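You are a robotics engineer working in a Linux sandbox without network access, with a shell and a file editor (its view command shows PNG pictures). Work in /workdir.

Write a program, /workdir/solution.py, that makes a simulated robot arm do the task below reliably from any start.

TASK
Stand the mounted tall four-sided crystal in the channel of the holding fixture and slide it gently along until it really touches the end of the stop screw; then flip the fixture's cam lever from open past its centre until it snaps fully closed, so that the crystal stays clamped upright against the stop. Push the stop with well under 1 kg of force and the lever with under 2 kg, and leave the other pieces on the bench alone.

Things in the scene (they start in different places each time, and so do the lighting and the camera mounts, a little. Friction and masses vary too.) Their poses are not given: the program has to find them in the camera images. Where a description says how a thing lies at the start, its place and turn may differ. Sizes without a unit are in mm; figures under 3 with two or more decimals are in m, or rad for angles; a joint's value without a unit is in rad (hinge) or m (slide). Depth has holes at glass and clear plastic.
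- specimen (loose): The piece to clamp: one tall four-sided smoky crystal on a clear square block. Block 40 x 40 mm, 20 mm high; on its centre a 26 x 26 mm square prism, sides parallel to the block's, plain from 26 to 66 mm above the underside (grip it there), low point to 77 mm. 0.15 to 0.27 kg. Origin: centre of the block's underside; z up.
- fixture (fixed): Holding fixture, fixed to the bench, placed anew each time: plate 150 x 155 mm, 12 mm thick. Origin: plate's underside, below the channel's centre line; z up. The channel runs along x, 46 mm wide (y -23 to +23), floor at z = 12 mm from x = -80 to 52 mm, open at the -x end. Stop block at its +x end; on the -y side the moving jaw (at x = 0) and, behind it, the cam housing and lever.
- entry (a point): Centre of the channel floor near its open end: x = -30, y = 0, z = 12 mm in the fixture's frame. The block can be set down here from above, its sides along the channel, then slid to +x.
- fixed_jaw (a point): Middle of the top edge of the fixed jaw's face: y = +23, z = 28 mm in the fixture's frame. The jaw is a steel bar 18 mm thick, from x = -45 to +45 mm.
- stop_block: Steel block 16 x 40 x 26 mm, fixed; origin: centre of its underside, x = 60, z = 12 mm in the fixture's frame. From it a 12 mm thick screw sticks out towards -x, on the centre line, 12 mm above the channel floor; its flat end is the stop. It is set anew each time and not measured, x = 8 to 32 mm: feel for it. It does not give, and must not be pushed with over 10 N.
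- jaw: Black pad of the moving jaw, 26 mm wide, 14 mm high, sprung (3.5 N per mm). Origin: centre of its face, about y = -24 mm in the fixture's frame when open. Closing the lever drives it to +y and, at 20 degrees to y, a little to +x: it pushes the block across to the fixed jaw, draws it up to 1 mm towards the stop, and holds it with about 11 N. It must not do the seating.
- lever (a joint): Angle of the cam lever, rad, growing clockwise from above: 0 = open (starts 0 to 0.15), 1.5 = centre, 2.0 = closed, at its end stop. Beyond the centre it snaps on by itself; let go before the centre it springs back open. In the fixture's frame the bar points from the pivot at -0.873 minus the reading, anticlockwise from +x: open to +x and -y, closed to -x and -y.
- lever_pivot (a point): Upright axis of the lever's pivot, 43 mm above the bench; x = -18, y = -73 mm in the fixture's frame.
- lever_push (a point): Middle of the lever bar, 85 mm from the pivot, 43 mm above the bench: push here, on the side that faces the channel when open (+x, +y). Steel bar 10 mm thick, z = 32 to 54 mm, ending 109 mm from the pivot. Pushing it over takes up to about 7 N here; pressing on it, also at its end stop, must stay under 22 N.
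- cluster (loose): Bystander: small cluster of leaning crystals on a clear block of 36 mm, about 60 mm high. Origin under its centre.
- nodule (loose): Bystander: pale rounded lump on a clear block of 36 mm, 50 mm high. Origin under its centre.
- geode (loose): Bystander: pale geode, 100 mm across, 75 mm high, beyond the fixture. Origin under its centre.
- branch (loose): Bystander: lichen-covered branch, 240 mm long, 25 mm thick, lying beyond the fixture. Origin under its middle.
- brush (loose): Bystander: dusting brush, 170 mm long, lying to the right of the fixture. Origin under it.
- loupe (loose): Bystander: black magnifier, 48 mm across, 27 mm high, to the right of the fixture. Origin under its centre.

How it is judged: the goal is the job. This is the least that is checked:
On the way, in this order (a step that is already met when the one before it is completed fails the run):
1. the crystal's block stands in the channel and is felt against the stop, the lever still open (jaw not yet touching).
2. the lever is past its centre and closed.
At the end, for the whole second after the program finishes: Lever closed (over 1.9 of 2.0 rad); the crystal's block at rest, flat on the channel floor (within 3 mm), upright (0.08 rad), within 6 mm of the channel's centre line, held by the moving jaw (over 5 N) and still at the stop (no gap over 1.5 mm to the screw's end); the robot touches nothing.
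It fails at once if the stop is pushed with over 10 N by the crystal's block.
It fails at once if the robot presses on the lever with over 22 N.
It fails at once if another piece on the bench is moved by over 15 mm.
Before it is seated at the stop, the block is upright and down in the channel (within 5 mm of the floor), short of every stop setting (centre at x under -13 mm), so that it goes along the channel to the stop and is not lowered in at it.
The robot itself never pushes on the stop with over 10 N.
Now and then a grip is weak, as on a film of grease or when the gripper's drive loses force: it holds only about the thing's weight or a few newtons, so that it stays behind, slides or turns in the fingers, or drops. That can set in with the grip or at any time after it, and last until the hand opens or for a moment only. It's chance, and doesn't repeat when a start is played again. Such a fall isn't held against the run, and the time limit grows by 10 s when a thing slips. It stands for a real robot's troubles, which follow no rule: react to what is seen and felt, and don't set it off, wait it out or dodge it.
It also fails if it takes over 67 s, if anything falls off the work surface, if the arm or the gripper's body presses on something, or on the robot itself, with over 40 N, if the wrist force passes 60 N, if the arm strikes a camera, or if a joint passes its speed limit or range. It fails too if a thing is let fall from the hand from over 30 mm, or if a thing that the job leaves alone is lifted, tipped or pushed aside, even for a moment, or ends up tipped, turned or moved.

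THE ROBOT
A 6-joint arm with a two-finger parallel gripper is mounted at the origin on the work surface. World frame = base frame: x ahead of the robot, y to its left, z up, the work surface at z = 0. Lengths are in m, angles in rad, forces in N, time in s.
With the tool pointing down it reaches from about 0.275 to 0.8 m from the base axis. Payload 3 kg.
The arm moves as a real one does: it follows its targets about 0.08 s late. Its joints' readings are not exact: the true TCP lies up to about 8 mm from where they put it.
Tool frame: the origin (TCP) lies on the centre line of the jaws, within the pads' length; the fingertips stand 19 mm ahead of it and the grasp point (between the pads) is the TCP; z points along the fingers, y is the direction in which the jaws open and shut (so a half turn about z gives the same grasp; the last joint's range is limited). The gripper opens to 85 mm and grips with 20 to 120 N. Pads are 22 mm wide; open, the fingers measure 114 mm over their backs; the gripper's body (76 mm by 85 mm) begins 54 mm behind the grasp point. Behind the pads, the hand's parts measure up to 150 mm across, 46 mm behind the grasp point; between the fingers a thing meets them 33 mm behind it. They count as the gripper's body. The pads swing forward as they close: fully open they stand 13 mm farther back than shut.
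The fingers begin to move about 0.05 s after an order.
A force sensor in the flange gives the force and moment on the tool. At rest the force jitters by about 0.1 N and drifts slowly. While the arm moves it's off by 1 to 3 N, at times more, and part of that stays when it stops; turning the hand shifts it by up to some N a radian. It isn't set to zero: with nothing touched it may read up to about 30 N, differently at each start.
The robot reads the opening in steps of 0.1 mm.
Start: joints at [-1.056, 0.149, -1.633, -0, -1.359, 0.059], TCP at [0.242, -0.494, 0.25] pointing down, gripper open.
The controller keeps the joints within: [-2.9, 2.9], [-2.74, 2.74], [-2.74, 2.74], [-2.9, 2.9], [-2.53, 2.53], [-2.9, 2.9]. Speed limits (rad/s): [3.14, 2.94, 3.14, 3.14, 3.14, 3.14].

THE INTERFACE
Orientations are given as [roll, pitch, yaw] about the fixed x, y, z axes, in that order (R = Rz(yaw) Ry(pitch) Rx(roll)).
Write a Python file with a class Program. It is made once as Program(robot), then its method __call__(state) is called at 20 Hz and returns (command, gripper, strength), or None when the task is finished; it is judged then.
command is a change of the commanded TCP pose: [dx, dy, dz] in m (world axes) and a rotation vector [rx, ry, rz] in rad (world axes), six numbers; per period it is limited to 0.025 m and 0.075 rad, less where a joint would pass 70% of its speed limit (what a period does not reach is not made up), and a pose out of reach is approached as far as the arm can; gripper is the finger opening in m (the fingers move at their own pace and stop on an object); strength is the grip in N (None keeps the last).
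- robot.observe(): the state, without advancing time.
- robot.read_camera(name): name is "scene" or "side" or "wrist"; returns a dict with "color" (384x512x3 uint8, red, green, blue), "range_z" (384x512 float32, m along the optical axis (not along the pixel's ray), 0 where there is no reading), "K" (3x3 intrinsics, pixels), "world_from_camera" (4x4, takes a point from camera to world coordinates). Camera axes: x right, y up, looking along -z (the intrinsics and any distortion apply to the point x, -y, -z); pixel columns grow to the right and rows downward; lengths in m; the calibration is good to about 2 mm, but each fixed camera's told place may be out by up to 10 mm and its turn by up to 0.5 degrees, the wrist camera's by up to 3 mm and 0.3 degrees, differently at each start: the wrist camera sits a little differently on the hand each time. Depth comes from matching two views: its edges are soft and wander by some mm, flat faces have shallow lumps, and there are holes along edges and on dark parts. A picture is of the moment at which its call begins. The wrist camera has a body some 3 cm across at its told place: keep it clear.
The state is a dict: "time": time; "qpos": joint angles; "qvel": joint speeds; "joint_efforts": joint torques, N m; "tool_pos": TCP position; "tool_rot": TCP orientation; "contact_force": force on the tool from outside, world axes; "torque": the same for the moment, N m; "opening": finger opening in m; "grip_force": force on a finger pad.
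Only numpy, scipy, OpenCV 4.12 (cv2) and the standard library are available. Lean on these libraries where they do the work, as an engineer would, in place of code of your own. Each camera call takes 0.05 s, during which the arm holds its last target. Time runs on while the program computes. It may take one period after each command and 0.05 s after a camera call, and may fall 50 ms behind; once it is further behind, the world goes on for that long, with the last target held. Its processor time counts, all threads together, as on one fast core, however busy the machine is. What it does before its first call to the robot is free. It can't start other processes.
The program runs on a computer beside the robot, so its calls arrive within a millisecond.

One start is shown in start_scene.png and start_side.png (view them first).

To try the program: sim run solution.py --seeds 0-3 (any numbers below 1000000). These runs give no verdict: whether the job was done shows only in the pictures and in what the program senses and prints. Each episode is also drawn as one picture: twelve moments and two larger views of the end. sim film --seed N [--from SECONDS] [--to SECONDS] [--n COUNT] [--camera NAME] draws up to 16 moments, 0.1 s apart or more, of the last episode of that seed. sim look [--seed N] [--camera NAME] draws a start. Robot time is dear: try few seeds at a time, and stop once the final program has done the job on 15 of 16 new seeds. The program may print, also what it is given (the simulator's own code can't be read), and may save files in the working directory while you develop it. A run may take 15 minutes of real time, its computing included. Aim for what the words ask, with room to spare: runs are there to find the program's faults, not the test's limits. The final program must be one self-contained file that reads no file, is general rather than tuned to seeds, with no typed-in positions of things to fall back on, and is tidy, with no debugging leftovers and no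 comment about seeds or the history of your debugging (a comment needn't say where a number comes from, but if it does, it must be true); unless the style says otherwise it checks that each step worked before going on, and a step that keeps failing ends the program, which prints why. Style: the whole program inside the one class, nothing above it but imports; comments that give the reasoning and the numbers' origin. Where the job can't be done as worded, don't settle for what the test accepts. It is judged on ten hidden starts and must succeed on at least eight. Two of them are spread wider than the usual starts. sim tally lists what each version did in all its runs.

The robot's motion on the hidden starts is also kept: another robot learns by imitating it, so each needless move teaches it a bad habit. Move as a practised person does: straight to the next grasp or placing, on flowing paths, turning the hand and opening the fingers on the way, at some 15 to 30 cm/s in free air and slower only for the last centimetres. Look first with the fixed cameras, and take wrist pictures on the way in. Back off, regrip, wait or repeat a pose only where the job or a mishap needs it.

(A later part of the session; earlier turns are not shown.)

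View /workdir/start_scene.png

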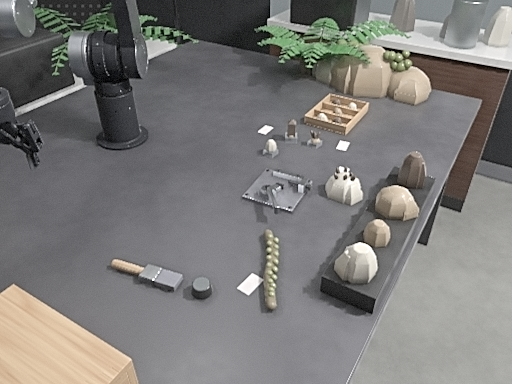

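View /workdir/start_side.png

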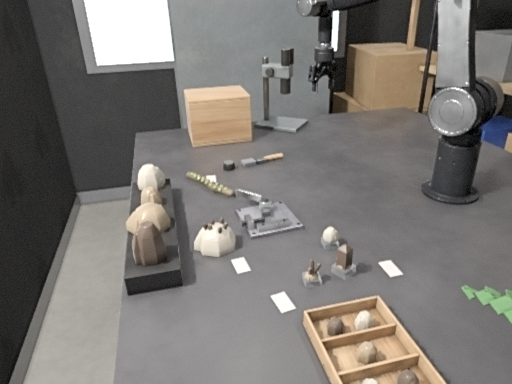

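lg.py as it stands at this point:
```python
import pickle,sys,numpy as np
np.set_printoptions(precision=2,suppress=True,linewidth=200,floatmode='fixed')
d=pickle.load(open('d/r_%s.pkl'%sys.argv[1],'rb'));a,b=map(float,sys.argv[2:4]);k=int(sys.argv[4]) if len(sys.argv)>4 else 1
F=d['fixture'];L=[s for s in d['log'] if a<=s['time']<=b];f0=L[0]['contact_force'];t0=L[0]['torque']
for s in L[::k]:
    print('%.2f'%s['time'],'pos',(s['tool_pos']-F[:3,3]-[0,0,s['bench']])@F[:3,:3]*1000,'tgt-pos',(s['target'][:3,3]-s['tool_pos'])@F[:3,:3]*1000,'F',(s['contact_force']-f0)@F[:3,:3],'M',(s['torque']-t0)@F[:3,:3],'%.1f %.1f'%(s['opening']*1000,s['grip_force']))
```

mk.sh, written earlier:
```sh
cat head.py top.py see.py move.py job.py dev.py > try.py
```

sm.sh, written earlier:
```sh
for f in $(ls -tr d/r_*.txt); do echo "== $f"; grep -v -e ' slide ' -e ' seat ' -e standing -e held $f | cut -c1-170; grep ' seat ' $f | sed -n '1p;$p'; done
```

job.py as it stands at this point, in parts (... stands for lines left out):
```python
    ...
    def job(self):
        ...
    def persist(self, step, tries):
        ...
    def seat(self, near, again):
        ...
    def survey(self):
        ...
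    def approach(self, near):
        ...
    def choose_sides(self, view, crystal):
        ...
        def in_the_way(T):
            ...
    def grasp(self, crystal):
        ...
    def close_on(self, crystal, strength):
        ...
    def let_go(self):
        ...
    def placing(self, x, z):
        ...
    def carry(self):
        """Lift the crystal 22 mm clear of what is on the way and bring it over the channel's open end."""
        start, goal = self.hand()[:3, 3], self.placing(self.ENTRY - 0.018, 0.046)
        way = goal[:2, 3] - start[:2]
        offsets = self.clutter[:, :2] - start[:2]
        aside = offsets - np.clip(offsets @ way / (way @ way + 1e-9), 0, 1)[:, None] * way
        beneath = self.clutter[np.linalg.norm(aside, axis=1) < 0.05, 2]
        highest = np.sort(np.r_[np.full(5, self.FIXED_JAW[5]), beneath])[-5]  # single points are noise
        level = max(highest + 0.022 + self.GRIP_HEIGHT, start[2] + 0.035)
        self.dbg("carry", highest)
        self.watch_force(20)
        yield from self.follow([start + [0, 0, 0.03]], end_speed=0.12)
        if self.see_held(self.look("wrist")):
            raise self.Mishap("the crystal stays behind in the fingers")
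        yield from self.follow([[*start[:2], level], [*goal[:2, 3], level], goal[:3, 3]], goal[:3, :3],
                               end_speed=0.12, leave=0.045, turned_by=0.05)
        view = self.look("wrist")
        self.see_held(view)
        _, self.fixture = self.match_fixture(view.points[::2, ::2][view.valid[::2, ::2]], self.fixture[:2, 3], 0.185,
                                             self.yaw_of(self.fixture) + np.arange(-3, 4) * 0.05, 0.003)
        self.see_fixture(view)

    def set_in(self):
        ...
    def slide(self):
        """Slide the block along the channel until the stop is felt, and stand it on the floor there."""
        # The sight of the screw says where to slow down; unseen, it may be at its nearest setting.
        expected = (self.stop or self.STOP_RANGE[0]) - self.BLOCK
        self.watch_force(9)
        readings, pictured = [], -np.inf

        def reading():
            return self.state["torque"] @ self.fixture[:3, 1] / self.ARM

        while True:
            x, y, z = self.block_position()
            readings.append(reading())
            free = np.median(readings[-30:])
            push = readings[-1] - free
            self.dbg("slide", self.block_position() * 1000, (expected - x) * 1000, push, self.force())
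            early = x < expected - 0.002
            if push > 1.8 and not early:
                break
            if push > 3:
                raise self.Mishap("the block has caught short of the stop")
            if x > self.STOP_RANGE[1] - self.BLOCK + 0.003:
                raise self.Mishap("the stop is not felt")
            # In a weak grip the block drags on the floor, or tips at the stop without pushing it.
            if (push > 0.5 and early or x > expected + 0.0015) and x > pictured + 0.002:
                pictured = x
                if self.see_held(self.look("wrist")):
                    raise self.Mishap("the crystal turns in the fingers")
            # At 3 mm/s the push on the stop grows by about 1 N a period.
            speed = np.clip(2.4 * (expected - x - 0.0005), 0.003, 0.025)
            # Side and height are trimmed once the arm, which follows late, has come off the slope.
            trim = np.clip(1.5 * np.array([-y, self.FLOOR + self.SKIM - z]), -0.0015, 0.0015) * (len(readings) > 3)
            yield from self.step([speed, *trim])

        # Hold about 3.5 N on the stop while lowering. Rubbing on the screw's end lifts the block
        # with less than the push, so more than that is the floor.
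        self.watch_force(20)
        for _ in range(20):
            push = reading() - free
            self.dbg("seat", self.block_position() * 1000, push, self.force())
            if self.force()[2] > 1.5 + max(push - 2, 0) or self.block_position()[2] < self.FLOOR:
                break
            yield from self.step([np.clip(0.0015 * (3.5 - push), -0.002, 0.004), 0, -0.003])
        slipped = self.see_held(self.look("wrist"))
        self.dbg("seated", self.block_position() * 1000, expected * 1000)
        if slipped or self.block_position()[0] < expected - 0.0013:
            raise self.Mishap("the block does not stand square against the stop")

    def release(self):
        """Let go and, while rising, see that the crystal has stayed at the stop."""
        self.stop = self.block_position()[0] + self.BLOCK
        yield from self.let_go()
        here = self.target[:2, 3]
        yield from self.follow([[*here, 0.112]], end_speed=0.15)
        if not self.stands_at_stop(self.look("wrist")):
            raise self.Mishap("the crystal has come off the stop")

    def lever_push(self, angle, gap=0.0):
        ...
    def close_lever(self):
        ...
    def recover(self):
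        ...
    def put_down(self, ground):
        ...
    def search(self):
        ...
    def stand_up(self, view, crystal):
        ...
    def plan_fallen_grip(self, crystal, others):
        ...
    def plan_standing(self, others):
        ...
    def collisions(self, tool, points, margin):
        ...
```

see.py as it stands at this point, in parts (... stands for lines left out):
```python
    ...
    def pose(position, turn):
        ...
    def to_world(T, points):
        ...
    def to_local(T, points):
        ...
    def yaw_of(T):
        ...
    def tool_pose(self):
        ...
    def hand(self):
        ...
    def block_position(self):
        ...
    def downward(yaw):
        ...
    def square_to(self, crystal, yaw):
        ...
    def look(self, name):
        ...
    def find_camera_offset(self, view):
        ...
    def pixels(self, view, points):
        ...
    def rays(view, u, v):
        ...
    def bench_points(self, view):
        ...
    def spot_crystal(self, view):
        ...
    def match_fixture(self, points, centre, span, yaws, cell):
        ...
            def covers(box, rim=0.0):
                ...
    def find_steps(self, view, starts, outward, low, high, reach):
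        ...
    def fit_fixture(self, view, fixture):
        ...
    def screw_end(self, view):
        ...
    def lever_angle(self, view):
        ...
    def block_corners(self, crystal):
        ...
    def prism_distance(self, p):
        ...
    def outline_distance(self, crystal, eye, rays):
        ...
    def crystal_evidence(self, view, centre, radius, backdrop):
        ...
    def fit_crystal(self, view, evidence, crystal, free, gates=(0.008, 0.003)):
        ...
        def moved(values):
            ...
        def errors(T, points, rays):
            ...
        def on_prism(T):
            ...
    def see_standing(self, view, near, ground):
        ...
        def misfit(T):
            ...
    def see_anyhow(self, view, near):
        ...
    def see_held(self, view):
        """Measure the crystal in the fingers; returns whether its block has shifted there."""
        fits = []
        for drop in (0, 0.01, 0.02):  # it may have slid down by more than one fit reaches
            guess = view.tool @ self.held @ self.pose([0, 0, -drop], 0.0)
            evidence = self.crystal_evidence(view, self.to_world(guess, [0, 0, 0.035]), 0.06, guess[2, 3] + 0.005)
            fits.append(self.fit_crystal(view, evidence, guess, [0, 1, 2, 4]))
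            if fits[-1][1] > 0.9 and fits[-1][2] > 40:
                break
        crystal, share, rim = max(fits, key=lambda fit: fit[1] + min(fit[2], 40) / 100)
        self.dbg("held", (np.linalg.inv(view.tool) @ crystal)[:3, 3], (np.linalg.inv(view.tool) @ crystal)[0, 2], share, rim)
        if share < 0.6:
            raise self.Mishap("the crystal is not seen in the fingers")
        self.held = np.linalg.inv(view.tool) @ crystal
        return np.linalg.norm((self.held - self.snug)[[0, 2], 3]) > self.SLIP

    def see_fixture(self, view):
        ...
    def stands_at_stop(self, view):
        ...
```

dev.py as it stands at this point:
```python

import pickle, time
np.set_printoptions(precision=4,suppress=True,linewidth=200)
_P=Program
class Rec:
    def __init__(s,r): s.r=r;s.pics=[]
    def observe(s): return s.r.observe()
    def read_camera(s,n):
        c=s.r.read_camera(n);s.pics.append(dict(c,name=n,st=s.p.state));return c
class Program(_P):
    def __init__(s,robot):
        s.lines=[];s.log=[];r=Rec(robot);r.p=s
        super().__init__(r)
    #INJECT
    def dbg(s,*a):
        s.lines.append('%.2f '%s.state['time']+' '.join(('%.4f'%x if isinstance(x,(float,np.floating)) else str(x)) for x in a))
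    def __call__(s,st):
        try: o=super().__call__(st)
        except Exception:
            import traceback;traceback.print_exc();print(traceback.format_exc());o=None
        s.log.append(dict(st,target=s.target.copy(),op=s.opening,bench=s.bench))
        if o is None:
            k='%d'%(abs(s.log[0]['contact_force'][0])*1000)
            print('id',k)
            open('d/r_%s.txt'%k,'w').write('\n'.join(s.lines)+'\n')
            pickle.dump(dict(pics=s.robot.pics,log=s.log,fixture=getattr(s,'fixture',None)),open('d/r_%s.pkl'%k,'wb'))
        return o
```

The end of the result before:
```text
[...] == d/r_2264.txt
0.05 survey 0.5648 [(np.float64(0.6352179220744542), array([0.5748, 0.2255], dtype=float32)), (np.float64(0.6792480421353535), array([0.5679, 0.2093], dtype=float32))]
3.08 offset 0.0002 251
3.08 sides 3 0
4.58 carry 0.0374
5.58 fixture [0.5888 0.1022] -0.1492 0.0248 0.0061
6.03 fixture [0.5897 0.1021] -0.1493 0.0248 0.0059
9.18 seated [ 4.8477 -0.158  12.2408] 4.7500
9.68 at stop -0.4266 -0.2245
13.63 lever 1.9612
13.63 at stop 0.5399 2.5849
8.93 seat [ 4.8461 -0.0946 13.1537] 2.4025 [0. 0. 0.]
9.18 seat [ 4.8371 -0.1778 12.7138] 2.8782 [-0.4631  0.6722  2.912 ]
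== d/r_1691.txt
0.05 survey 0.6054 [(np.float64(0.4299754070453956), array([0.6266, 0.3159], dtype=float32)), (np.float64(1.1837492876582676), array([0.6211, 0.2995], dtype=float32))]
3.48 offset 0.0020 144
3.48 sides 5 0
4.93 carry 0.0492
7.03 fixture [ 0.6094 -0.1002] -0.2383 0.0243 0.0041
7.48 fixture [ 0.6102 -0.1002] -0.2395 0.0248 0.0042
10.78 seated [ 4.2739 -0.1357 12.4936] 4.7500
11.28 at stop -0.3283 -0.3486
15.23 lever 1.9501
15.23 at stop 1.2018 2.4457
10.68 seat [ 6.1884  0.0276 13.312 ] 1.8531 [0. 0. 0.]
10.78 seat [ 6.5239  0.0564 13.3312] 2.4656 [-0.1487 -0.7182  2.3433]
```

```bash
cd /workdir; grep -A70 '^6.47 fixture' d/r_9683.txt | tail -42 | cut -c1-120; echo; grep -e slide -e seat -e held d/r_1691.txt | tail -48| cut -c1-120; python3 lg.py 9683 9.4 10.3;  python3 lg.py 1691 10 11
```

```text
8.22 slide [-4.972  -0.7364 13.3453] 2.7220 -0.0062 [ 0.3522  0.8651 -0.1585]
8.28 slide [-4.7652 -0.7458 13.3313] 2.5152 0.0230 [ 0.4196  0.8302 -0.125 ]
8.32 slide [-4.5151 -0.7541 13.3409] 2.2651 0.0265 [0.0721 0.8657 0.0242]
8.38 slide [-4.3098 -0.7615 13.3397] 2.0598 0.0210 [ 0.3332  0.7427 -0.2877]
8.43 slide [-4.1325 -0.7756 13.3313] 1.8825 -0.0141 [-0.109   0.6907 -0.0118]
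8.47 slide [-3.9715 -0.7812 13.3085] 1.7215 0.0127 [ 0.1855  0.7263 -0.1996]
8.53 slide [-3.8332 -0.7719 13.2929] 1.5832 0.0168 [ 0.1999  0.5639 -0.3942]
8.57 slide [-3.6953 -0.7884 13.2932] 1.4453 0.0057 [ 0.1835  0.5245 -0.3873]
8.62 slide [-3.5871 -0.7881 13.2682] 1.3371 0.0110 [ 0.3173  0.2636 -0.2031]
8.68 slide [-3.4352 -0.5039 13.2607] 1.1852 -0.0507 [ 0.1984 -0.005  -0.1034]
8.72 slide [-3.2551 -0.105  13.2613] 1.0051 0.0186 [ 0.1979  0.2237 -0.0362]
8.78 slide [-3.075   0.2461 13.2566] 0.8250 0.0137 [ 0.3642  0.0991 -0.0166]
8.82 slide [-2.8977  0.5178 13.2652] 0.6477 0.0274 [ 0.1647 -0.2939 -0.1887]
8.88 slide [-2.7387  0.696  13.2535] 0.4887 -0.0126 [ 0.2166 -0.4779 -0.1685]
8.93 slide [-2.5817  0.8076 13.2433] 0.3317 0.0831 [ 0.116  -0.2499  0.2219]
8.97 slide [-2.418   0.8517 13.2467] 0.1680 0.0147 [ 0.1976 -0.4647  0.053 ]
9.03 slide [-2.2639  0.8609 13.2423] 0.0139 -0.0358 [-0.0351 -0.025  -0.1131]
9.07 slide [-2.118   0.8505 13.2371] -0.1320 -0.0156 [ 0.1632 -0.5504 -0.119 ]
9.12 slide [-1.9624  0.8525 13.2273] -0.2876 0.0627 [ 0.2955 -0.3621  0.2586]
9.18 slide [-1.8019  0.839  13.2279] -0.4481 0.0357 [ 0.1988 -0.0252  0.3105]
9.22 slide [-1.6494  0.8324 13.2222] -0.6006 0.0116 [ 0.4898 -0.2964  0.7118]
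9.28 slide [-1.4973  0.8268 13.2225] -0.7527 0.0363 [ 0.0233 -0.1934  0.3393]
9.32 slide [-1.3988  0.8209 13.2052] -0.8512 0.9438 [-0.8438 -0.1109  0.9109]
9.38 slide [-1.3875  0.823  13.1885] -0.8625 0.8840 [-0.8563 -0.0353  0.9512]
9.43 slide [-1.3718  0.8235 13.1449] -0.8782 1.7689 [-1.6255  0.0944  1.419 ]
9.47 slide [-1.3599  0.8204 13.1078] -0.8901 2.3902 [-2.2092 -0.1503  1.817 ]
9.47 seat [-1.3599  0.8204 13.1078] 2.3902 [0. 0. 0.]
9.53 seat [-1.3459  0.8226 13.0721] 3.1728 [-0.667  -0.1659  0.3997]
9.57 seat [-1.3329  0.821  12.9906] 3.7374 [-1.3573 -0.2793  0.9023]
9.62 seat [-1.3428  0.8231 12.8556] 3.0458 [-0.5855 -0.1608  0.4584]
9.68 seat [-1.3896  0.8248 12.7231] 2.1518 [ 0.4875 -0.0466 -0.1669]
9.72 seat [-1.3791  0.8229 12.6477] 1.9608 [ 0.4639 -0.1521 -0.658 ]
9.78 seat [-1.3828  0.8233 12.5445] 2.2004 [ 0.3841 -0.2662 -0.3451]
9.82 seat [-1.3911  0.8238 12.4038] 2.5249 [ 0.1726 -0.3564  0.5431]
9.88 seat [-1.3363  0.8237 12.3684] 6.1372 [-3.9455  1.1975  7.496 ]
9.88 held [ 0.0007 -0.0003  0.0522] 0.0014 1.0000 88
9.88 seated [-1.6229  0.9188 11.8701] -2.2500
10.38 standing 1.0000 118 434 135
10.38 at stop -0.3649 0.8241
14.38 lever 1.9584
14.38 standing 0.9960 92 417 92
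14.38 at stop 0.3845 2.4318

8.58 slide [-14.2151   0.0094  13.8207] 18.9651 0.0490 [0.024  0.3004 0.5644]
8.63 slide [-13.191   -0.0178  13.7773] 17.9410 0.0280 [-0.1738  0.0792  0.4164]
8.68 slide [-12.0365  -0.038   13.7111] 16.7865 -0.0526 [ 0.2614 -0.3448  0.2353]
8.73 slide [-10.9081  -0.0612  13.6249] 15.6581 0.0120 [ 0.1111 -0.2001  0.4288]
8.78 slide [-9.7738 -0.0682 13.5686] 14.5238 0.1207 [-0.2034 -0.3361  0.8052]
8.83 slide [-8.6344 -0.0757 13.5023] 13.3844 0.0960 [-0.1164 -0.2955  1.0783]
8.88 slide [-7.4558 -0.092  13.4505] 12.2058 -0.0588 [-0.3116 -0.2907  0.9054]
8.93 slide [-6.2498 -0.0985 13.434 ] 10.9998 0.0291 [-0.3576 -0.5162  0.7657]
8.98 slide [-5.0402 -0.0836 13.4073] 9.7902 -0.0774 [-0.3038 -0.5732  0.6613]
9.03 slide [-3.8333 -0.0957 13.3794] 8.5833 0.0493 [-0.47   -0.3648  0.3494]
9.08 slide [-2.6634 -0.0844 13.3644] 7.4134 -0.0391 [-0.373  -0.0862  0.8675]
9.13 slide [-1.6109 -0.0848 13.3297] 6.3609 -0.0703 [-0.1606  0.5458  0.8069]
9.18 slide [-0.7216 -0.0811 13.3006] 5.4716 -0.0597 [-0.0194 -0.0782  1.0213]
9.23 slide [-0.0141 -0.0757 13.2499] 4.7641 -0.0618 [-0.2209 -0.2933  0.8494]
9.28 slide [ 0.5853 -0.079  13.2201] 4.1647 0.0165 [-0.2368 -0.2651  0.9415]
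9.33 slide [ 1.1064 -0.0971 13.2334] 3.6436 0.0154 [ 0.0064 -0.0612  1.2591]
9.38 slide [ 1.6254 -0.3902 13.2921] 3.1246 -0.0016 [-0.4796 -0.1791  0.976 ]
9.43 slide [ 2.0361 -0.4672 13.318 ] 2.7139 0.0282 [-0.3583 -0.2358  0.6351]
9.48 slide [ 2.3882 -0.442  13.3457] 2.3618 -0.0283 [-0.4861 -0.5482  0.8405]
9.53 slide [ 2.6851 -0.4112 13.3597] 2.0649 -0.0447 [-0.3368 -0.6486  0.7934]
9.58 slide [ 2.9189 -0.3793 13.3535] 1.8311 0.0304 [-0.6648 -0.5119  0.7841]
9.63 slide [ 3.119  -0.355  13.3332] 1.6310 0.0105 [-0.121  -0.4448  0.8292]
9.68 slide [ 3.2787 -0.3252 13.3166] 1.4713 -0.0199 [-0.1033 -0.4495  0.8353]
9.73 slide [ 3.4364 -0.3104 13.3112] 1.3136 -0.0236 [-0.0856 -0.2938  0.9399]
9.78 slide [ 3.5818 -0.2997 13.3016] 1.1682 -0.0129 [ 0.1264 -0.3856  0.7626]
9.83 slide [ 3.7329 -0.2789 13.301 ] 1.0171 -0.0029 [-0.2777 -0.2782  1.0485]
9.88 slide [ 3.8859 -0.255  13.3081] 0.8641 -0.0189 [-0.4452  0.0128  0.8336]
9.93 slide [ 4.0442 -0.2442 13.2915] 0.7058 -0.0246 [-0.126  -0.2427  0.6273]
9.98 slide [ 4.204  -0.215  13.2939] 0.5460 -0.0560 [-0.0553 -0.2562  0.6114]
10.03 slide [ 4.3505 -0.1902 13.276 ] 0.3995 -0.0838 [-0.0999 -0.3729  0.548 ]
10.08 slide [ 4.5054 -0.1759 13.2709] 0.2446 -0.0852 [-0.0139 -0.5104  0.49  ]
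10.13 slide [ 4.6519 -0.1584 13.2639] 0.0981 -0.1398 [0.2027 0.0234 0.5442]
10.18 slide [ 4.7683 -0.1496 13.2585] -0.0183 0.8573 [-0.5893 -0.1266  1.1144]
10.23 slide [ 4.763  -0.1411 13.2334] -0.0130 0.8065 [-0.5652 -0.2515  0.8484]
10.28 slide [ 4.8221 -0.1247 13.1963] -0.0721 0.9653 [-0.9083 -0.6523  0.9718]
10.33 slide [ 5.0073 -0.111  13.1983] -0.2573 1.0793 [-1.0543 -0.4473  1.18  ]
10.38 slide [ 5.198  -0.0928 13.2011] -0.4480 1.1278 [-1.1487 -0.3959  1.3531]
10.43 slide [ 5.3908 -0.0586 13.2116] -0.6408 1.2144 [-1.3439 -0.2074  1.0717]
10.48 slide [ 5.5671 -0.0438 13.2187] -0.8171 1.2098 [-1.3886 -0.3388  1.147 ]
10.53 slide [ 5.74   -0.0191 13.2307] -0.9900 1.2551 [-1.3319  0.0302  1.1098]
10.58 slide [ 5.915   0.008  13.2412] -1.1650 1.4654 [-1.6732 -0.5765  1.8876]
10.63 slide [ 6.0319  0.0162 13.2709] -1.2819 1.7373 [-2.0169 -0.6416  2.4377]
10.68 slide [ 6.1884  0.0276 13.312 ] -1.4384 1.8531 [-2.3891 -0.8032  2.6662]
10.68 seat [ 6.1884  0.0276 13.312 ] 1.8531 [0. 0. 0.]
10.73 seat [ 6.3578  0.0369 13.3443] 2.0529 [ 0.1466 -0.3704  1.0812]
10.78 seat [ 6.5239  0.0564 13.3312] 2.4656 [-0.1487 -0.7182  2.3433]
10.78 held [-0.0011  0.0001  0.052 ] 0.0281 1.0000 97
10.78 seated [ 4.2739 -0.1357 12.4936] 4.7500
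9.43 pos [-2.26  0.66 65.29] tgt-pos [ 0.53 -0.39 -0.47] F [0.00 0.00 0.00] M [0.00 0.00 0.00] 25.7 28.6
9.47 pos [-2.23  0.66 65.25] tgt-pos [ 0.58 -0.38 -0.58] F [-0.58 -0.24  0.40] M [-0.00  0.12 -0.01] 25.7 28.6
9.53 pos [-2.20  0.66 65.21] tgt-pos [ 0.58 -0.38 -0.69] F [-1.25 -0.41  0.80] M [ 0.00  0.28 -0.01] 25.7 28.6
9.57 pos [-2.17  0.66 65.13] tgt-pos [ 0.53 -0.38 -0.76] F [-1.94 -0.52  1.30] M [-0.01  0.39 -0.00] 25.7 28.7
9.62 pos [-2.17  0.66 65.00] tgt-pos [ 0.57 -0.38 -0.78] F [-1.17 -0.41  0.86] M [-0.03  0.26 -0.00] 25.7 28.7
9.68 pos [-2.20  0.66 64.87] tgt-pos [ 0.70 -0.38 -0.80] F [-0.10 -0.29  0.23] M [-0.03  0.08 -0.00] 25.7 28.7
9.72 pos [-2.19  0.66 64.79] tgt-pos [ 0.80 -0.38 -0.87] F [-0.12 -0.40 -0.26] M [-0.05  0.04  0.00] 25.7 28.7
9.78 pos [-2.18  0.66 64.69] tgt-pos [ 0.89 -0.38 -0.92] F [-0.20 -0.51  0.05] M [-0.02  0.09 -0.00] 25.7 28.7
9.82 pos [-2.17  0.66 64.55] tgt-pos [ 0.95 -0.38 -0.93] F [-0.41 -0.60  0.94] M [-0.00  0.15  0.00] 25.7 28.8
9.88 pos [-2.10  0.66 64.09] tgt-pos [ 0.89 -0.38 -0.89] F [-4.53  0.95  7.89] M [0.15 0.87 0.00] 25.7 29.7
9.97 pos [-2.02  0.67 64.08] tgt-pos [ 0.80 -0.39 -0.89] F [-8.26  1.58 12.93] M [ 0.28  1.65 -0.01] 25.7 30.3
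10.03 pos [-1.77  0.65 64.13] tgt-pos [ 0.55 -0.38  0.81] F [1.62 0.01 1.09] M [ 0.02 -0.36  0.01] 31.6 0.0
10.07 pos [-1.60  0.64 64.25] tgt-pos [ 0.38 -0.36  4.19] F [ 1.63 -0.01  0.82] M [ 0.00 -0.35  0.00] 39.0 0.0
10.12 pos [-1.34  0.62 64.43] tgt-pos [ 0.13 -0.35  9.26] F [ 1.46 -0.07  0.95] M [ 0.00 -0.34 -0.00] 45.4 0.0
10.18 pos [-0.87  0.61 64.96] tgt-pos [-0.34 -0.34 15.73] F [ 1.88 -0.21  0.18] M [ 0.01 -0.36  0.00] 46.0 0.0
10.22 pos [-1.33  0.63 67.42] tgt-pos [ 0.11 -0.35 22.02] F [ 2.43  0.77 -0.48] M [ 0.01 -0.39 -0.00] 46.0 0.0
10.28 pos [-2.35  0.66 72.86] tgt-pos [ 1.14 -0.39 27.08] F [ 1.51  0.25 -0.94] M [ 0.01 -0.35  0.00] 46.0 0.0
10.03 pos [ 3.12 -0.26 64.99] tgt-pos [ 0.16  0.54 -0.61] F [0.00 0.00 0.00] M [0.00 0.00 0.00] 25.6 30.7
10.08 pos [ 3.27 -0.24 64.99] tgt-pos [ 0.16  0.54 -0.61] F [ 0.09 -0.14 -0.06] M [ 0.00 -0.00 -0.01] 25.6 30.7
10.13 pos [ 3.42 -0.23 64.98] tgt-pos [ 0.16  0.53 -0.61] F [ 0.30  0.40 -0.00] M [-0.01 -0.01 -0.01] 25.6 30.7
10.18 pos [ 3.54 -0.22 64.97] tgt-pos [ 0.19  0.54 -0.61] F [-0.49  0.25  0.57] M [-0.02  0.19 -0.01] 25.6 30.7
10.23 pos [ 3.56 -0.21 64.95] tgt-pos [ 0.33  0.54 -0.59] F [-0.47  0.12  0.30] M [-0.01  0.18 -0.02] 25.6 30.7
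10.28 pos [ 3.63 -0.19 64.91] tgt-pos [ 0.41  0.53 -0.55] F [-0.81 -0.28  0.42] M [-0.03  0.21 -0.01] 25.6 30.7
10.33 pos [ 3.81 -0.18 64.92] tgt-pos [ 0.38  0.52 -0.55] F [-0.95 -0.07  0.63] M [-0.03  0.23 -0.01] 25.6 30.7
10.38 pos [ 3.99 -0.16 64.92] tgt-pos [ 0.34  0.51 -0.56] F [-1.05 -0.02  0.81] M [-0.05  0.24 -0.01] 25.6 30.6
10.43 pos [ 4.18 -0.13 64.93] tgt-pos [ 0.30  0.48 -0.57] F [-1.24  0.17  0.52] M [-0.04  0.26 -0.01] 25.6 30.6
10.48 pos [ 4.35 -0.11 64.94] tgt-pos [ 0.28  0.47 -0.58] F [-1.29  0.03  0.60] M [-0.03  0.26 -0.02] 25.6 30.5
10.53 pos [ 4.52 -0.09 64.95] tgt-pos [ 0.26  0.45 -0.59] F [-1.23  0.40  0.56] M [-0.02  0.27 -0.01] 25.6 30.5
10.58 pos [ 4.69 -0.06 64.96] tgt-pos [ 0.24  0.42 -0.60] F [-1.57 -0.20  1.34] M [-0.06  0.31 -0.01] 25.6 30.5
10.63 pos [ 4.82 -0.05 64.99] tgt-pos [ 0.27  0.41 -0.64] F [-1.92 -0.27  1.89] M [-0.11  0.37 -0.02] 25.6 30.5
10.68 pos [ 4.97 -0.04 65.03] tgt-pos [ 0.23  0.40 -0.83] F [-2.29 -0.43  2.12] M [-0.13  0.39 -0.02] 25.6 30.6
10.73 pos [ 5.14 -0.03 65.06] tgt-pos [ 0.17  0.39 -1.01] F [-2.14 -0.80  3.20] M [-0.20  0.43 -0.03] 25.6 30.7
10.78 pos [ 5.30 -0.01 64.53] tgt-pos [ 0.01  0.37 -1.00] F [-2.44 -1.15  4.46] M [-0.25  0.52 -0.03] 25.6 30.9
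10.88 pos [ 5.52  0.01 64.46] tgt-pos [-0.21  0.35 -0.93] F [-3.38 -1.80  6.04] M [-0.31  0.57 -0.04] 25.6 31.1
10.93 pos [ 5.57  0.04 64.39] tgt-pos [-0.26  0.32  0.89] F [-0.30 -0.00  2.77] M [0.00 0.03 0.00] 31.5 0.0
10.98 pos [ 5.57  0.06 64.35] tgt-pos [-0.26  0.30  4.43] F [-0.19  0.37  2.79] M [ 0.01  0.03 -0.01] 38.9 0.0
```

```bash
cd /workdir; python3 - <<'E'
def rep(f,a,b):
    s=open(f).read();assert s.count(a)==1,(f,a,s.count(a));open(f,'w').write(s.replace(a,b))
s=open('job.py').read()
i=s.index('        # Hold about 3.5 N');j=s.index('    def release')
s=s[:i]+'''        shift = self.see_held(self.look("wrist"))
        self.dbg("seated", self.block_position() * 1000, expected * 1000, shift)
        if shift > self.SLIP / 2 or self.block_position()[0] < expected - 0.001:
            raise self.Mishap("the block does not sit firmly against the stop")

        # Sink the last fraction of a millimetre, keeping a light push on the stop. Rubbing on the
        # screw's end holds the block up by about 0.75 of the push; what is beyond that is the floor.
        self.watch_force(12)
        first = reading() - free
        for _ in range(20):
            push = reading() - free
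            self.dbg("seat", self.block_position() * 1000, push, self.force())
            if self.force()[2] - 0.75 * (push - first) > 1.2 or push > 5:
                break
            yield from self.step([np.clip(0.001 * (2.5 - push), -0.002, 0.002), 0, -0.0015])
        # The servos would go on leaning into floor and stop while the fingers open.
        self.target[:3, 3] = self.state["tool_pos"]

'''+s[j:]
open('job.py','w').write(s)
rep('job.py','''        if self.see_held(self.look("wrist")):
            raise self.Mishap("the crystal stays''','''        if self.see_held(self.look("wrist")) > self.SLIP:
            raise self.Mishap("the crystal stays''')
rep('job.py','''                if self.see_held(self.look("wrist")):''','''                if self.see_held(self.look("wrist")) > self.SLIP / 2:''')
rep('see.py','[[0, 2], 3]) > self.SLIP','[[0, 2], 3])')
rep('see.py','returns whether its block','returns how far its block')
rep('job.py','''            trim = np.clip(1.5 * np.array([-y, self.FLOOR + self.SKIM - z]), -0.0015, 0.0015) * (len(readings) > 3)''',
'''            errors = np.array([np.clip(y, -0.0008, 0.0008) - y, self.FLOOR + self.SKIM - z])
            trim = np.clip(1.5 * errors, -0.0015, 0.0015) * (len(readings) > 3)''')
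rep('dev.py','''        s.log.append(dict(''','''        if DROP is not None and o is not None:
            if s.left is None and s.held is not None and s.block_position()[1]<DROP: s.left=4;s.dbg('INJECT',s.block_position())
            if s.left: s.left-=1;o=(o[0],.031,o[2])
        s.log.append(dict(''')
rep('dev.py','s.lines=[];','s.left=None;s.lines=[];')
rep('dev.py','_P=Program','_P=Program\nDROP=None')
E
sh mk.sh; rm d/r_*; for a in "0.14 4" "0.065 6" "0.035 7"; do set -- $a; sed "s/^DROP=None/DROP=$1/" try.py > inj.py; sim run inj.py --seeds $2; done; sh sm.sh
```

```text
seed 4: ran (11.88 s, 0.33 s of it while the program computed)
  peaks (forces smoothed over 0.04 s; joint_speed as a share of its limit): {'wrist_N': 7.95, 'joint_speed': 0.46}
  printed:
    6.1 s: the crystal has left the fingers.
    Stopped: there is no free spot on which to stand the crystal up.
    id 9683
seed 4 drawn, picture: /workdir/pics/film_22_4.png
1 run
seed 6: ran (35.09 s, 0.34 s of it while the program computed)
  peaks (forces smoothed over 0.04 s; joint_speed as a share of its limit): {'wrist_N': 11.65, 'joint_speed': 0.4}
  printed:
    6.1 s: the crystal has left the fingers.
    The crystal is clamped against the stop.
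    id 4024
seed 6 drawn, picture: /workdir/pics/film_23_6.png
1 run
seed 7: ran (19.73 s, 0.13 s of it while the program computed)
  peaks (forces smoothed over 0.04 s; joint_speed as a share of its limit): {'wrist_N': 49.95, 'joint_speed': 0.35}
  printed:
    6.1 s: the hand has met something.
    7.8 s: the crystal turns in the fingers.
    The crystal is clamped against the stop.
    id 2264
seed 7 drawn, picture: /workdir/pics/film_24_7.png
1 run
== d/r_9683.txt
0.05 survey 0.5030 [(np.float64(0.5436241519330116), array([0.5149, 0.2444], dtype=float32)), (np.float64(0.7665250518105247), array([0.5012, 0.2345], dtype=float32))]
3.08 offset 0.0014 256
3.08 sides 1 0
4.43 carry 0.0300
5.73 INJECT [0.0001 0.1389 0.0548]
6.08 MISHAP the crystal has left the fingers
7.13 anyhow [0.3868 0.0136 0.03  ] [0.3933 0.0214 0.0217] [-0.7517 -0.6463 -0.1315] 0.9906 143 500 163
7.13 fallen grip 1.7027 2 23 [[ 0.7101  0.6533  0.2626  0.3487]
 [ 0.606  -0.7569  0.2446 -0.0172]
 [ 0.3586 -0.0146 -0.9334  0.0249]
 [ 0.      0.      0.      1.    ]]
== d/r_4024.txt
0.05 survey 0.6345 [(np.float64(0.43688000874085864), array([0.6242, 0.1723], dtype=float32)), (np.float64(0.47837382555007935), array([0.6236, 0.1543], dtype=float32))]
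3.03 offset 0.0020 204
3.03 sides 1 0
4.53 carry 0.0312
5.73 INJECT [0.0182 0.0602 0.0567]
5.88 fixture [ 0.4986 -0.0011] -0.0825 0.0297 0.0071
6.13 MISHAP the crystal has left the fingers
6.98 anyhow [0.4775 0.0845 0.03  ] [0.477  0.0759 0.0212] [ 0.0171  0.9927 -0.1191] 0.9320 141 425 298
6.98 fallen grip 1.6902 0 22 [[ 0.0107  0.9997 -0.0207  0.4779]
 [ 0.8938 -0.0189 -0.4481  0.1228]
 [-0.4484 -0.0137 -0.8937  0.0267]
 [ 0.      0.      0.      1.    ]]
11.39 stand at -1.2258 [[-0.3014  0.7954 -0.5258  0.3597]
 [ 0.3959  0.606   0.6899  0.2699]
 [ 0.8674 -0.0002 -0.4976  0.0502]
 [ 0.      0.      0.      1.    ]] [[-0.5962 -0.7958 -0.1059  0.3579]
 [ 0.7835 -0.6056  0.1391  0.2723]
 [-0.1748  0.      0.9846  0.0035]
 [ 0.      0.      0.      1.    ]]
21.74 offset 0.0020 254
21.74 sides 6 0
23.44 carry 0.0291
24.99 fixture [ 0.4987 -0.0018] -0.0842 0.0297 0.0066
25.39 fixture [ 0.4991 -0.0017] -0.0808 0.0292 0.0068
28.84 seated [10.4211 -0.2044 12.3937] 9.2500 0.0002
29.79 at stop -0.3630 -0.5022
33.74 lever 1.9634
33.74 at stop 0.5659 2.4989
28.84 seat [10.4211 -0.2044 12.3937] 1.8897 [0. 0. 0.]
29.34 seat [10.3842 -0.2903 11.9505] 1.2040 [ 0.2179 -0.1258  2.0622]
== d/r_2264.txt
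0.05 survey 0.5648 [(np.float64(0.6352179220744542), array([0.5748, 0.2255], dtype=float32)), (np.float64(0.6792480421353535), array([0.5679, 0.2093], dtype=float32))]
3.08 offset 0.0002 251
3.08 sides 3 0
4.58 carry 0.0374
5.58 fixture [0.5888 0.1022] -0.1492 0.0248 0.0061
5.78 INJECT [-0.0473  0.0282  0.0609]
6.03 fixture [0.5897 0.1021] -0.1494 0.0248 0.0059
6.13 MISHAP the hand has met something
6.28 carry 0.0317
6.63 fixture [0.5895 0.1021] -0.1480 0.0248 0.0059
6.88 fixture [0.5895 0.1021] -0.1487 0.0248 0.0060
7.83 MISHAP the crystal turns in the fingers
9.33 carry 0.0317
9.68 fixture [0.5898 0.1027] -0.1531 0.0248 0.0062
10.18 fixture [0.5897 0.1021] -0.1493 0.0248 0.0060
13.08 seated [ 4.8046 -0.2996 12.5227] 4.7500 0.0001
14.43 at stop -0.7474 -0.6400
18.38 lever 1.9580
18.38 at stop 0.5061 2.5499
13.08 seat [ 4.8046 -0.2996 12.5227] 2.2544 [0. 0. 0.]
13.98 seat [ 4.892  -0.2993 12.3952] 6.2934 [-3.7562 -1.0585  2.2016]
```

View /workdir/pics/film_23_6.png

```bash
cd /workdir; grep -v ' slide ' d/r_2264.txt | cut -c1-130 | sed -n '8,70p'; python3 lg.py 2264 5.7 7.9;  python3 lg.py 2264 13.0 14.2; sim film --seed 6 --from 6 --to 22 --n 16 --camera side
```

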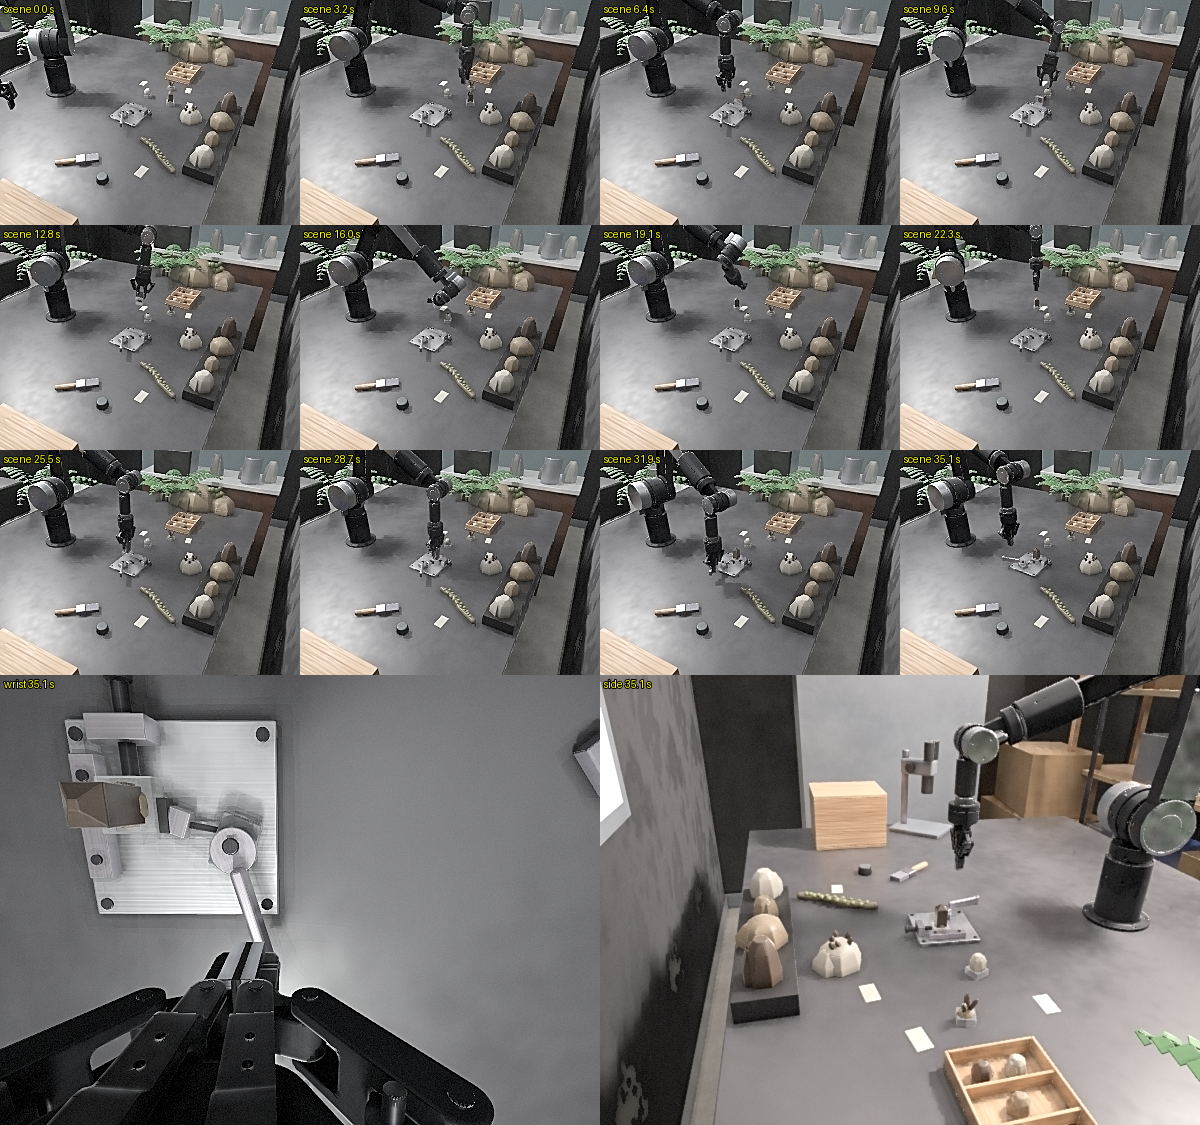

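```text
5.58 held [0.0012 0.0003 0.0517] 0.0017 1.0000 152
5.58 fixture [0.5888 0.1022] -0.1492 0.0248 0.0061
5.78 INJECT [-0.0473  0.0282  0.0609]
6.03 held [-0.0035 -0.0023  0.0727] -0.0126 0.7867 124
6.03 fixture [0.5897 0.1021] -0.1494 0.0248 0.0059
6.13 MISHAP the hand has met something
6.28 held [-0.0066 -0.0064  0.0661] -0.0124 0.7451 91
6.28 carry 0.0317
6.58 held [-0.006  -0.0064  0.0682] -0.0146 0.7966 101
6.63 held [-0.0063 -0.0065  0.0689] -0.0060 0.8177 105
6.63 fixture [0.5895 0.1021] -0.1480 0.0248 0.0059
6.88 held [-0.0061 -0.0063  0.0679] -0.0133 0.8663 124
6.88 fixture [0.5895 0.1021] -0.1487 0.0248 0.0060
7.83 held [-0.0075 -0.0056  0.0663] 0.0006 0.7787 105
7.83 MISHAP the crystal turns in the fingers
8.03 held [-0.0066 -0.0052  0.0668] -0.0134 0.7897 111
8.68 standing 1.0000 150 419 156
9.33 carry 0.0317
9.58 held [0.0004 0.0002 0.0519] 0.0015 1.0000 144
9.68 held [0.0005 0.0002 0.0517] -0.0006 1.0000 152
9.68 fixture [0.5898 0.1027] -0.1531 0.0248 0.0062
10.18 held [0.0005 0.0002 0.0518] 0.0000 1.0000 154
10.18 fixture [0.5897 0.1021] -0.1493 0.0248 0.0060
13.08 held [0.0004 0.0002 0.0519] -0.0010 1.0000 102
13.08 seated [ 4.8046 -0.2996 12.5227] 4.7500 0.0001
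13.08 seat [ 4.8046 -0.2996 12.5227] 2.2544 [0. 0. 0.]
13.18 seat [ 4.833  -0.3252 12.4651] 3.4632 [-1.255  -0.223   0.7944]
13.23 seat [ 4.8313 -0.3234 12.4226] 3.4390 [-1.3551  0.0062  0.4815]
13.28 seat [ 4.8246 -0.3218 12.4043] 3.3587 [-0.9207 -0.0385  0.608 ]
13.33 seat [ 4.8206 -0.3356 12.3957] 3.3507 [-1.2618 -0.0025  0.7684]
13.38 seat [ 4.8319 -0.3218 12.4122] 3.3100 [-0.9358 -0.0862  0.4491]
13.43 seat [ 4.8274 -0.3203 12.4057] 3.3524 [-0.9406 -0.4388  0.6447]
13.48 seat [ 4.8194 -0.3301 12.3995] 3.3269 [-1.2252 -0.2738  0.586 ]
13.53 seat [ 4.8203 -0.3244 12.4006] 3.3197 [-0.7333 -0.4201  0.7761]
13.58 seat [ 4.817  -0.3236 12.4016] 3.3771 [-0.8583 -0.0752  0.6147]
13.63 seat [ 4.8182 -0.3243 12.398 ] 3.3533 [-0.9579 -0.2192  0.7665]
13.68 seat [ 4.8298 -0.3225 12.4132] 3.3348 [-0.9985 -0.0149  0.4549]
13.73 seat [ 4.8257 -0.3363 12.4025] 3.2893 [-1.2148 -0.2703  0.7614]
13.78 seat [ 4.8233 -0.3288 12.4093] 3.3360 [-0.9265 -0.1853  0.392 ]
13.83 seat [ 4.8184 -0.3256 12.4042] 3.3611 [-0.9435 -0.1893  0.6079]
13.88 seat [ 4.812  -0.3298 12.3975] 3.3200 [-0.8751 -0.0832  0.6834]
13.93 seat [ 4.8616 -0.31   12.3922] 4.9316 [-2.424  -0.7333  1.2893]
13.98 seat [ 4.892  -0.2993 12.3952] 6.2934 [-3.7562 -1.0585  2.2016]
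14.43 standing 1.0000 129 415 129
14.43 at stop -0.7474 -0.6400
18.38 lever 1.9580
18.38 standing 1.0000 94 410 94
18.38 at stop 0.5061 2.5499
5.73 pos [-48.86  36.11 113.94] tgt-pos [ -2.16 -24.49  -6.09] F [0.00 0.00 0.00] M [0.00 0.00 0.00] 25.7 27.3
5.78 pos [-49.34  28.34 112.61] tgt-pos [ -1.79 -22.86  -7.64] F [-0.44 -1.65 -0.21] M [-0.09 -0.01 -0.00] 25.7 27.3
5.83 pos [-50.42  19.24 110.57] tgt-pos [  0.13 -17.47  -9.48] F [-0.98 -3.17 -0.72] M [-0.20  0.02 -0.00] 25.7 27.3
5.88 pos [-51.21  11.24 108.19] tgt-pos [  2.74 -11.02 -12.15] F [-0.18 -2.89  1.17] M [-0.21  0.04 -0.01] 30.5 0.0
5.93 pos [-50.97   5.39 105.25] tgt-pos [  4.84  -5.21 -14.71] F [-0.61 -5.84 -1.73] M [-0.37  0.01 -0.00] 31.0 0.0
5.98 pos [-48.92   2.32 103.11] tgt-pos [  4.26  -2.14 -16.04] F [-1.25 -4.70  1.45] M [-0.42  0.13 -0.00] 31.0 0.5
6.03 pos [-46.47   1.12  99.47] tgt-pos [  3.07  -1.01 -14.03] F [-0.44 -3.62  1.81] M [-0.34  0.07  0.00] 31.0 0.4
6.13 pos [-44.69  -1.96  91.41] tgt-pos [0.00 0.00 0.00] F [ -9.33 -20.02  55.59] M [-2.88  1.96  0.16] 26.2 44.7
6.18 pos [-43.47  -2.67  90.94] tgt-pos [-1.22  0.70  0.46] F [ -8.41 -17.75  46.14] M [-2.85  1.80  0.16] 26.2 47.5
6.23 pos [-43.24  -2.75  91.21] tgt-pos [-1.46  0.79  0.20] F [ -6.79 -10.02  27.64] M [-1.33  1.31  0.14] 26.2 43.8
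6.28 pos [-43.09  -2.59  91.73] tgt-pos [-1.51  0.59  1.40] F [-4.80 -5.97 13.94] M [-0.66  0.95  0.11] 26.2 40.0
6.38 pos [-43.05  -2.62  91.85] tgt-pos [-1.36  0.55  4.78] F [-5.35 -7.77 18.65] M [-1.04  1.07  0.11] 26.2 40.9
6.43 pos [-43.05  -2.59  91.92] tgt-pos [-1.09  0.41  9.95] F [-4.78 -6.66 14.27] M [-0.85  0.99  0.12] 26.2 39.8
6.48 pos [-43.15  -2.57  92.64] tgt-pos [-0.62  0.24 16.22] F [-0.05 -1.74 -1.67] M [-0.14 -0.10 -0.00] 26.2 35.6
6.53 pos [-44.31  -3.06  94.63] tgt-pos [ 0.98  0.57 22.51] F [ 0.22 -1.88 -2.23] M [-0.13 -0.05 -0.00] 26.2 35.6
6.58 pos [-46.32  -3.92  99.10] tgt-pos [ 3.08 -1.15 15.57] F [-0.65 -2.24 -3.04] M [-0.17  0.07 -0.01] 26.2 35.5
6.73 pos [-43.40  -2.73 117.35] tgt-pos [ 1.90 -3.66 -7.19] F [-0.28 -2.05 -0.07] M [-0.07 -0.03 -0.01] 26.2 35.6
6.78 pos [-42.82  -3.70 117.66] tgt-pos [  4.79  -2.89 -11.81] F [-1.41 -2.20 -2.30] M [-0.13  0.14  0.00] 26.2 35.5
6.83 pos [-41.81  -5.89 116.75] tgt-pos [  5.93  -0.70 -13.31] F [-0.78 -2.81 -1.07] M [-0.20  0.08 -0.01] 26.2 35.6
6.88 pos [-39.99  -7.42 113.73] tgt-pos [  5.48   0.86 -12.13] F [-0.30 -3.13 -0.82] M [-0.22  0.05 -0.00] 26.2 35.6
6.98 pos [-35.72  -7.66 106.20] tgt-pos [ 2.32  1.16 -6.55] F [ 0.15 -2.33 -0.72] M [-0.15 -0.03  0.00] 26.2 35.5
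7.03 pos [-34.95  -7.68 103.77] tgt-pos [ 2.50  1.26 -6.17] F [-1.23 -1.68 -1.05] M [-0.15  0.01 -0.00] 26.2 35.5
7.08 pos [-34.15  -7.55 101.82] tgt-pos [ 2.77  1.18 -6.20] F [-0.47 -2.50 -0.63] M [-0.16  0.01 -0.01] 26.2 35.5
7.13 pos [-33.09  -7.26  99.90] tgt-pos [ 2.83  0.90 -6.22] F [-0.58 -2.23 -0.70] M [-0.15  0.00 -0.00] 26.2 35.6
7.18 pos [-31.90  -6.96  97.90] tgt-pos [ 2.78  0.61 -6.16] F [-0.13 -2.28 -0.65] M [-0.14  0.00 -0.00] 26.2 35.5
7.23 pos [-30.71  -6.79  95.77] tgt-pos [ 2.75  0.44 -5.95] F [-0.98 -2.28 -0.33] M [-0.16  0.00 -0.00] 26.2 35.5
7.28 pos [-29.52  -6.71  93.59] tgt-pos [ 2.77  0.36 -5.67] F [ 0.09 -2.22 -0.75] M [-0.16 -0.00 -0.01] 26.2 35.5
7.33 pos [-28.36  -6.69  91.44] tgt-pos [ 2.92  0.34 -5.36] F [ 0.29 -1.91 -1.31] M [-0.14 -0.01 -0.01] 26.2 35.5
7.38 pos [-27.22  -6.67  89.41] tgt-pos [ 3.24  0.32 -5.03] F [-0.39 -1.66 -0.80] M [-0.15  0.01 -0.00] 26.2 35.5
7.43 pos [-26.02  -6.66  87.48] tgt-pos [ 3.72  0.31 -4.59] F [-0.08 -2.31 -0.70] M [-0.15 -0.01 -0.01] 26.2 35.5
7.48 pos [-24.67  -6.64  85.70] tgt-pos [ 4.33  0.30 -3.90] F [-0.43 -2.18 -1.39] M [-0.16  0.02  0.00] 26.2 35.5
7.53 pos [-23.10  -6.61  84.11] tgt-pos [ 4.97  0.27 -2.72] F [-0.81 -2.43 -1.23] M [-0.17  0.02 -0.01] 26.2 35.5
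7.58 pos [-21.29  -6.60  82.81] tgt-pos [ 5.39  0.26 -1.70] F [-0.62 -2.21 -1.03] M [-0.16  0.01 -0.00] 26.2 35.5
7.63 pos [-19.21  -6.57  81.99] tgt-pos [ 4.56  0.23 -0.88] F [-2.15 -1.79  4.06] M [-0.15  0.51 -0.01] 26.2 35.8
7.68 pos [-16.57  -6.36  81.82] tgt-pos [ 3.17  0.02 -0.71] F [-2.43 -2.17  1.34] M [-0.21  0.41 -0.02] 26.2 33.1
7.73 pos [-14.24  -6.13  81.82] tgt-pos [ 2.09 -0.21 -0.71] F [-0.08 -1.78 -0.77] M [-0.17  0.11  0.00] 26.2 31.3
7.78 pos [-12.59  -6.10  81.70] tgt-pos [ 1.69 -0.23 -0.64] F [-0.08 -1.80 -1.40] M [-0.15  0.06 -0.00] 26.2 31.1
7.83 pos [-11.27  -6.08  81.27] tgt-pos [ 0.37 -0.25 -0.59] F [-2.72 -1.22  3.21] M [-0.05  0.55 -0.03] 26.2 31.4
13.03 pos [ 4.33 -0.14 64.99] tgt-pos [ 0.43  0.30 -0.53] F [0.00 0.00 0.00] M [0.00 0.00 0.00] 25.6 30.6
13.08 pos [ 4.36 -0.15 64.39] tgt-pos [ 0.41  0.31 -0.57] F [-0.58 -0.20  0.52] M [0.02 0.13 0.01] 25.6 30.6
13.18 pos [ 4.41 -0.17 64.33] tgt-pos [ 0.31  0.33 -0.58] F [-1.83 -0.42  1.32] M [ 0.01  0.37 -0.00] 25.6 30.7
13.23 pos [ 4.41 -0.17 64.29] tgt-pos [ 0.26  0.33 -0.62] F [-1.93 -0.19  1.00] M [0.02 0.37 0.00] 25.6 30.7
13.28 pos [ 4.41 -0.16 64.27] tgt-pos [ 0.22  0.33 -0.67] F [-1.50 -0.24  1.13] M [ 0.02  0.35 -0.00] 25.6 30.7
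13.33 pos [ 4.41 -0.18 64.26] tgt-pos [ 0.18  0.34 -0.74] F [-1.84 -0.20  1.29] M [0.02 0.35 0.01] 25.6 30.7
13.38 pos [ 4.42 -0.16 64.28] tgt-pos [ 0.13  0.33 -0.83] F [-1.51 -0.29  0.97] M [0.03 0.34 0.00] 25.6 30.7
13.43 pos [ 4.41 -0.16 64.27] tgt-pos [ 0.10  0.32 -0.90] F [-1.52 -0.64  1.17] M [0.02 0.35 0.01] 25.6 30.7
13.48 pos [ 4.40 -0.17 64.26] tgt-pos [ 0.06  0.33 -0.97] F [-1.80 -0.47  1.11] M [0.03 0.35 0.00] 25.6 30.7
13.53 pos [ 4.41 -0.17 64.26] tgt-pos [ 0.02  0.33 -1.05] F [-1.31 -0.62  1.30] M [ 0.03  0.35 -0.01] 25.6 30.7
13.58 pos [ 4.40 -0.17 64.27] tgt-pos [-0.02  0.33 -1.12] F [-1.44 -0.27  1.14] M [0.02 0.36 0.01] 25.6 30.7
13.63 pos [ 4.40 -0.17 64.26] tgt-pos [-0.06  0.33 -1.19] F [-1.53 -0.42  1.29] M [ 0.03  0.35 -0.01] 25.6 30.7
13.68 pos [ 4.41 -0.16 64.28] tgt-pos [-0.12  0.33 -1.28] F [-1.58 -0.21  0.98] M [0.02 0.35 0.01] 25.6 30.7
13.73 pos [ 4.41 -0.18 64.27] tgt-pos [-0.15  0.34 -1.35] F [-1.79 -0.47  1.28] M [0.03 0.34 0.00] 25.6 30.7
13.78 pos [ 4.41 -0.17 64.27] tgt-pos [-0.19  0.33 -1.43] F [-1.50 -0.38  0.91] M [ 0.04  0.35 -0.01] 25.6 30.7
13.83 pos [ 4.40 -0.17 64.27] tgt-pos [-0.23  0.33 -1.50] F [-1.52 -0.39  1.13] M [0.03 0.35 0.01] 25.6 30.7
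13.88 pos [ 4.40 -0.17 64.26] tgt-pos [-0.27  0.33 -1.57] F [-1.45 -0.28  1.20] M [0.03 0.35 0.00] 25.6 30.7
13.93 pos [ 4.44 -0.15 64.26] tgt-pos [-0.41  0.32 -1.64] F [-3.00 -0.93  1.81] M [-0.09  0.67 -0.01] 25.6 30.8
13.98 pos [ 4.47 -0.15 64.26] tgt-pos [0.00 0.00 0.00] F [-4.33 -1.26  2.72] M [-0.17  0.94 -0.01] 25.6 31.0
14.03 pos [ 4.47 -0.14 64.26] tgt-pos [-0.01 -0.01 -0.00] F [-4.28 -1.31  2.55] M [-0.17  0.93 -0.02] 25.6 31.0
14.08 pos [ 4.90 -0.01 64.28] tgt-pos [-0.43 -0.14  1.73] F [ 1.68 -0.68  0.44] M [-0.04 -0.32 -0.01] 31.5 0.0
14.13 pos [ 5.03  0.04 64.30] tgt-pos [-0.57 -0.19  5.21] F [ 1.55 -1.17  0.71] M [-0.06 -0.30 -0.01] 38.9 0.0
14.18 pos [ 5.02  0.03 64.29] tgt-pos [-0.55 -0.18 10.47] F [ 1.63 -1.23  0.95] M [-0.05 -0.31 -0.00] 45.4 0.0
picture: /workdir/pics/part_0_6.png
```

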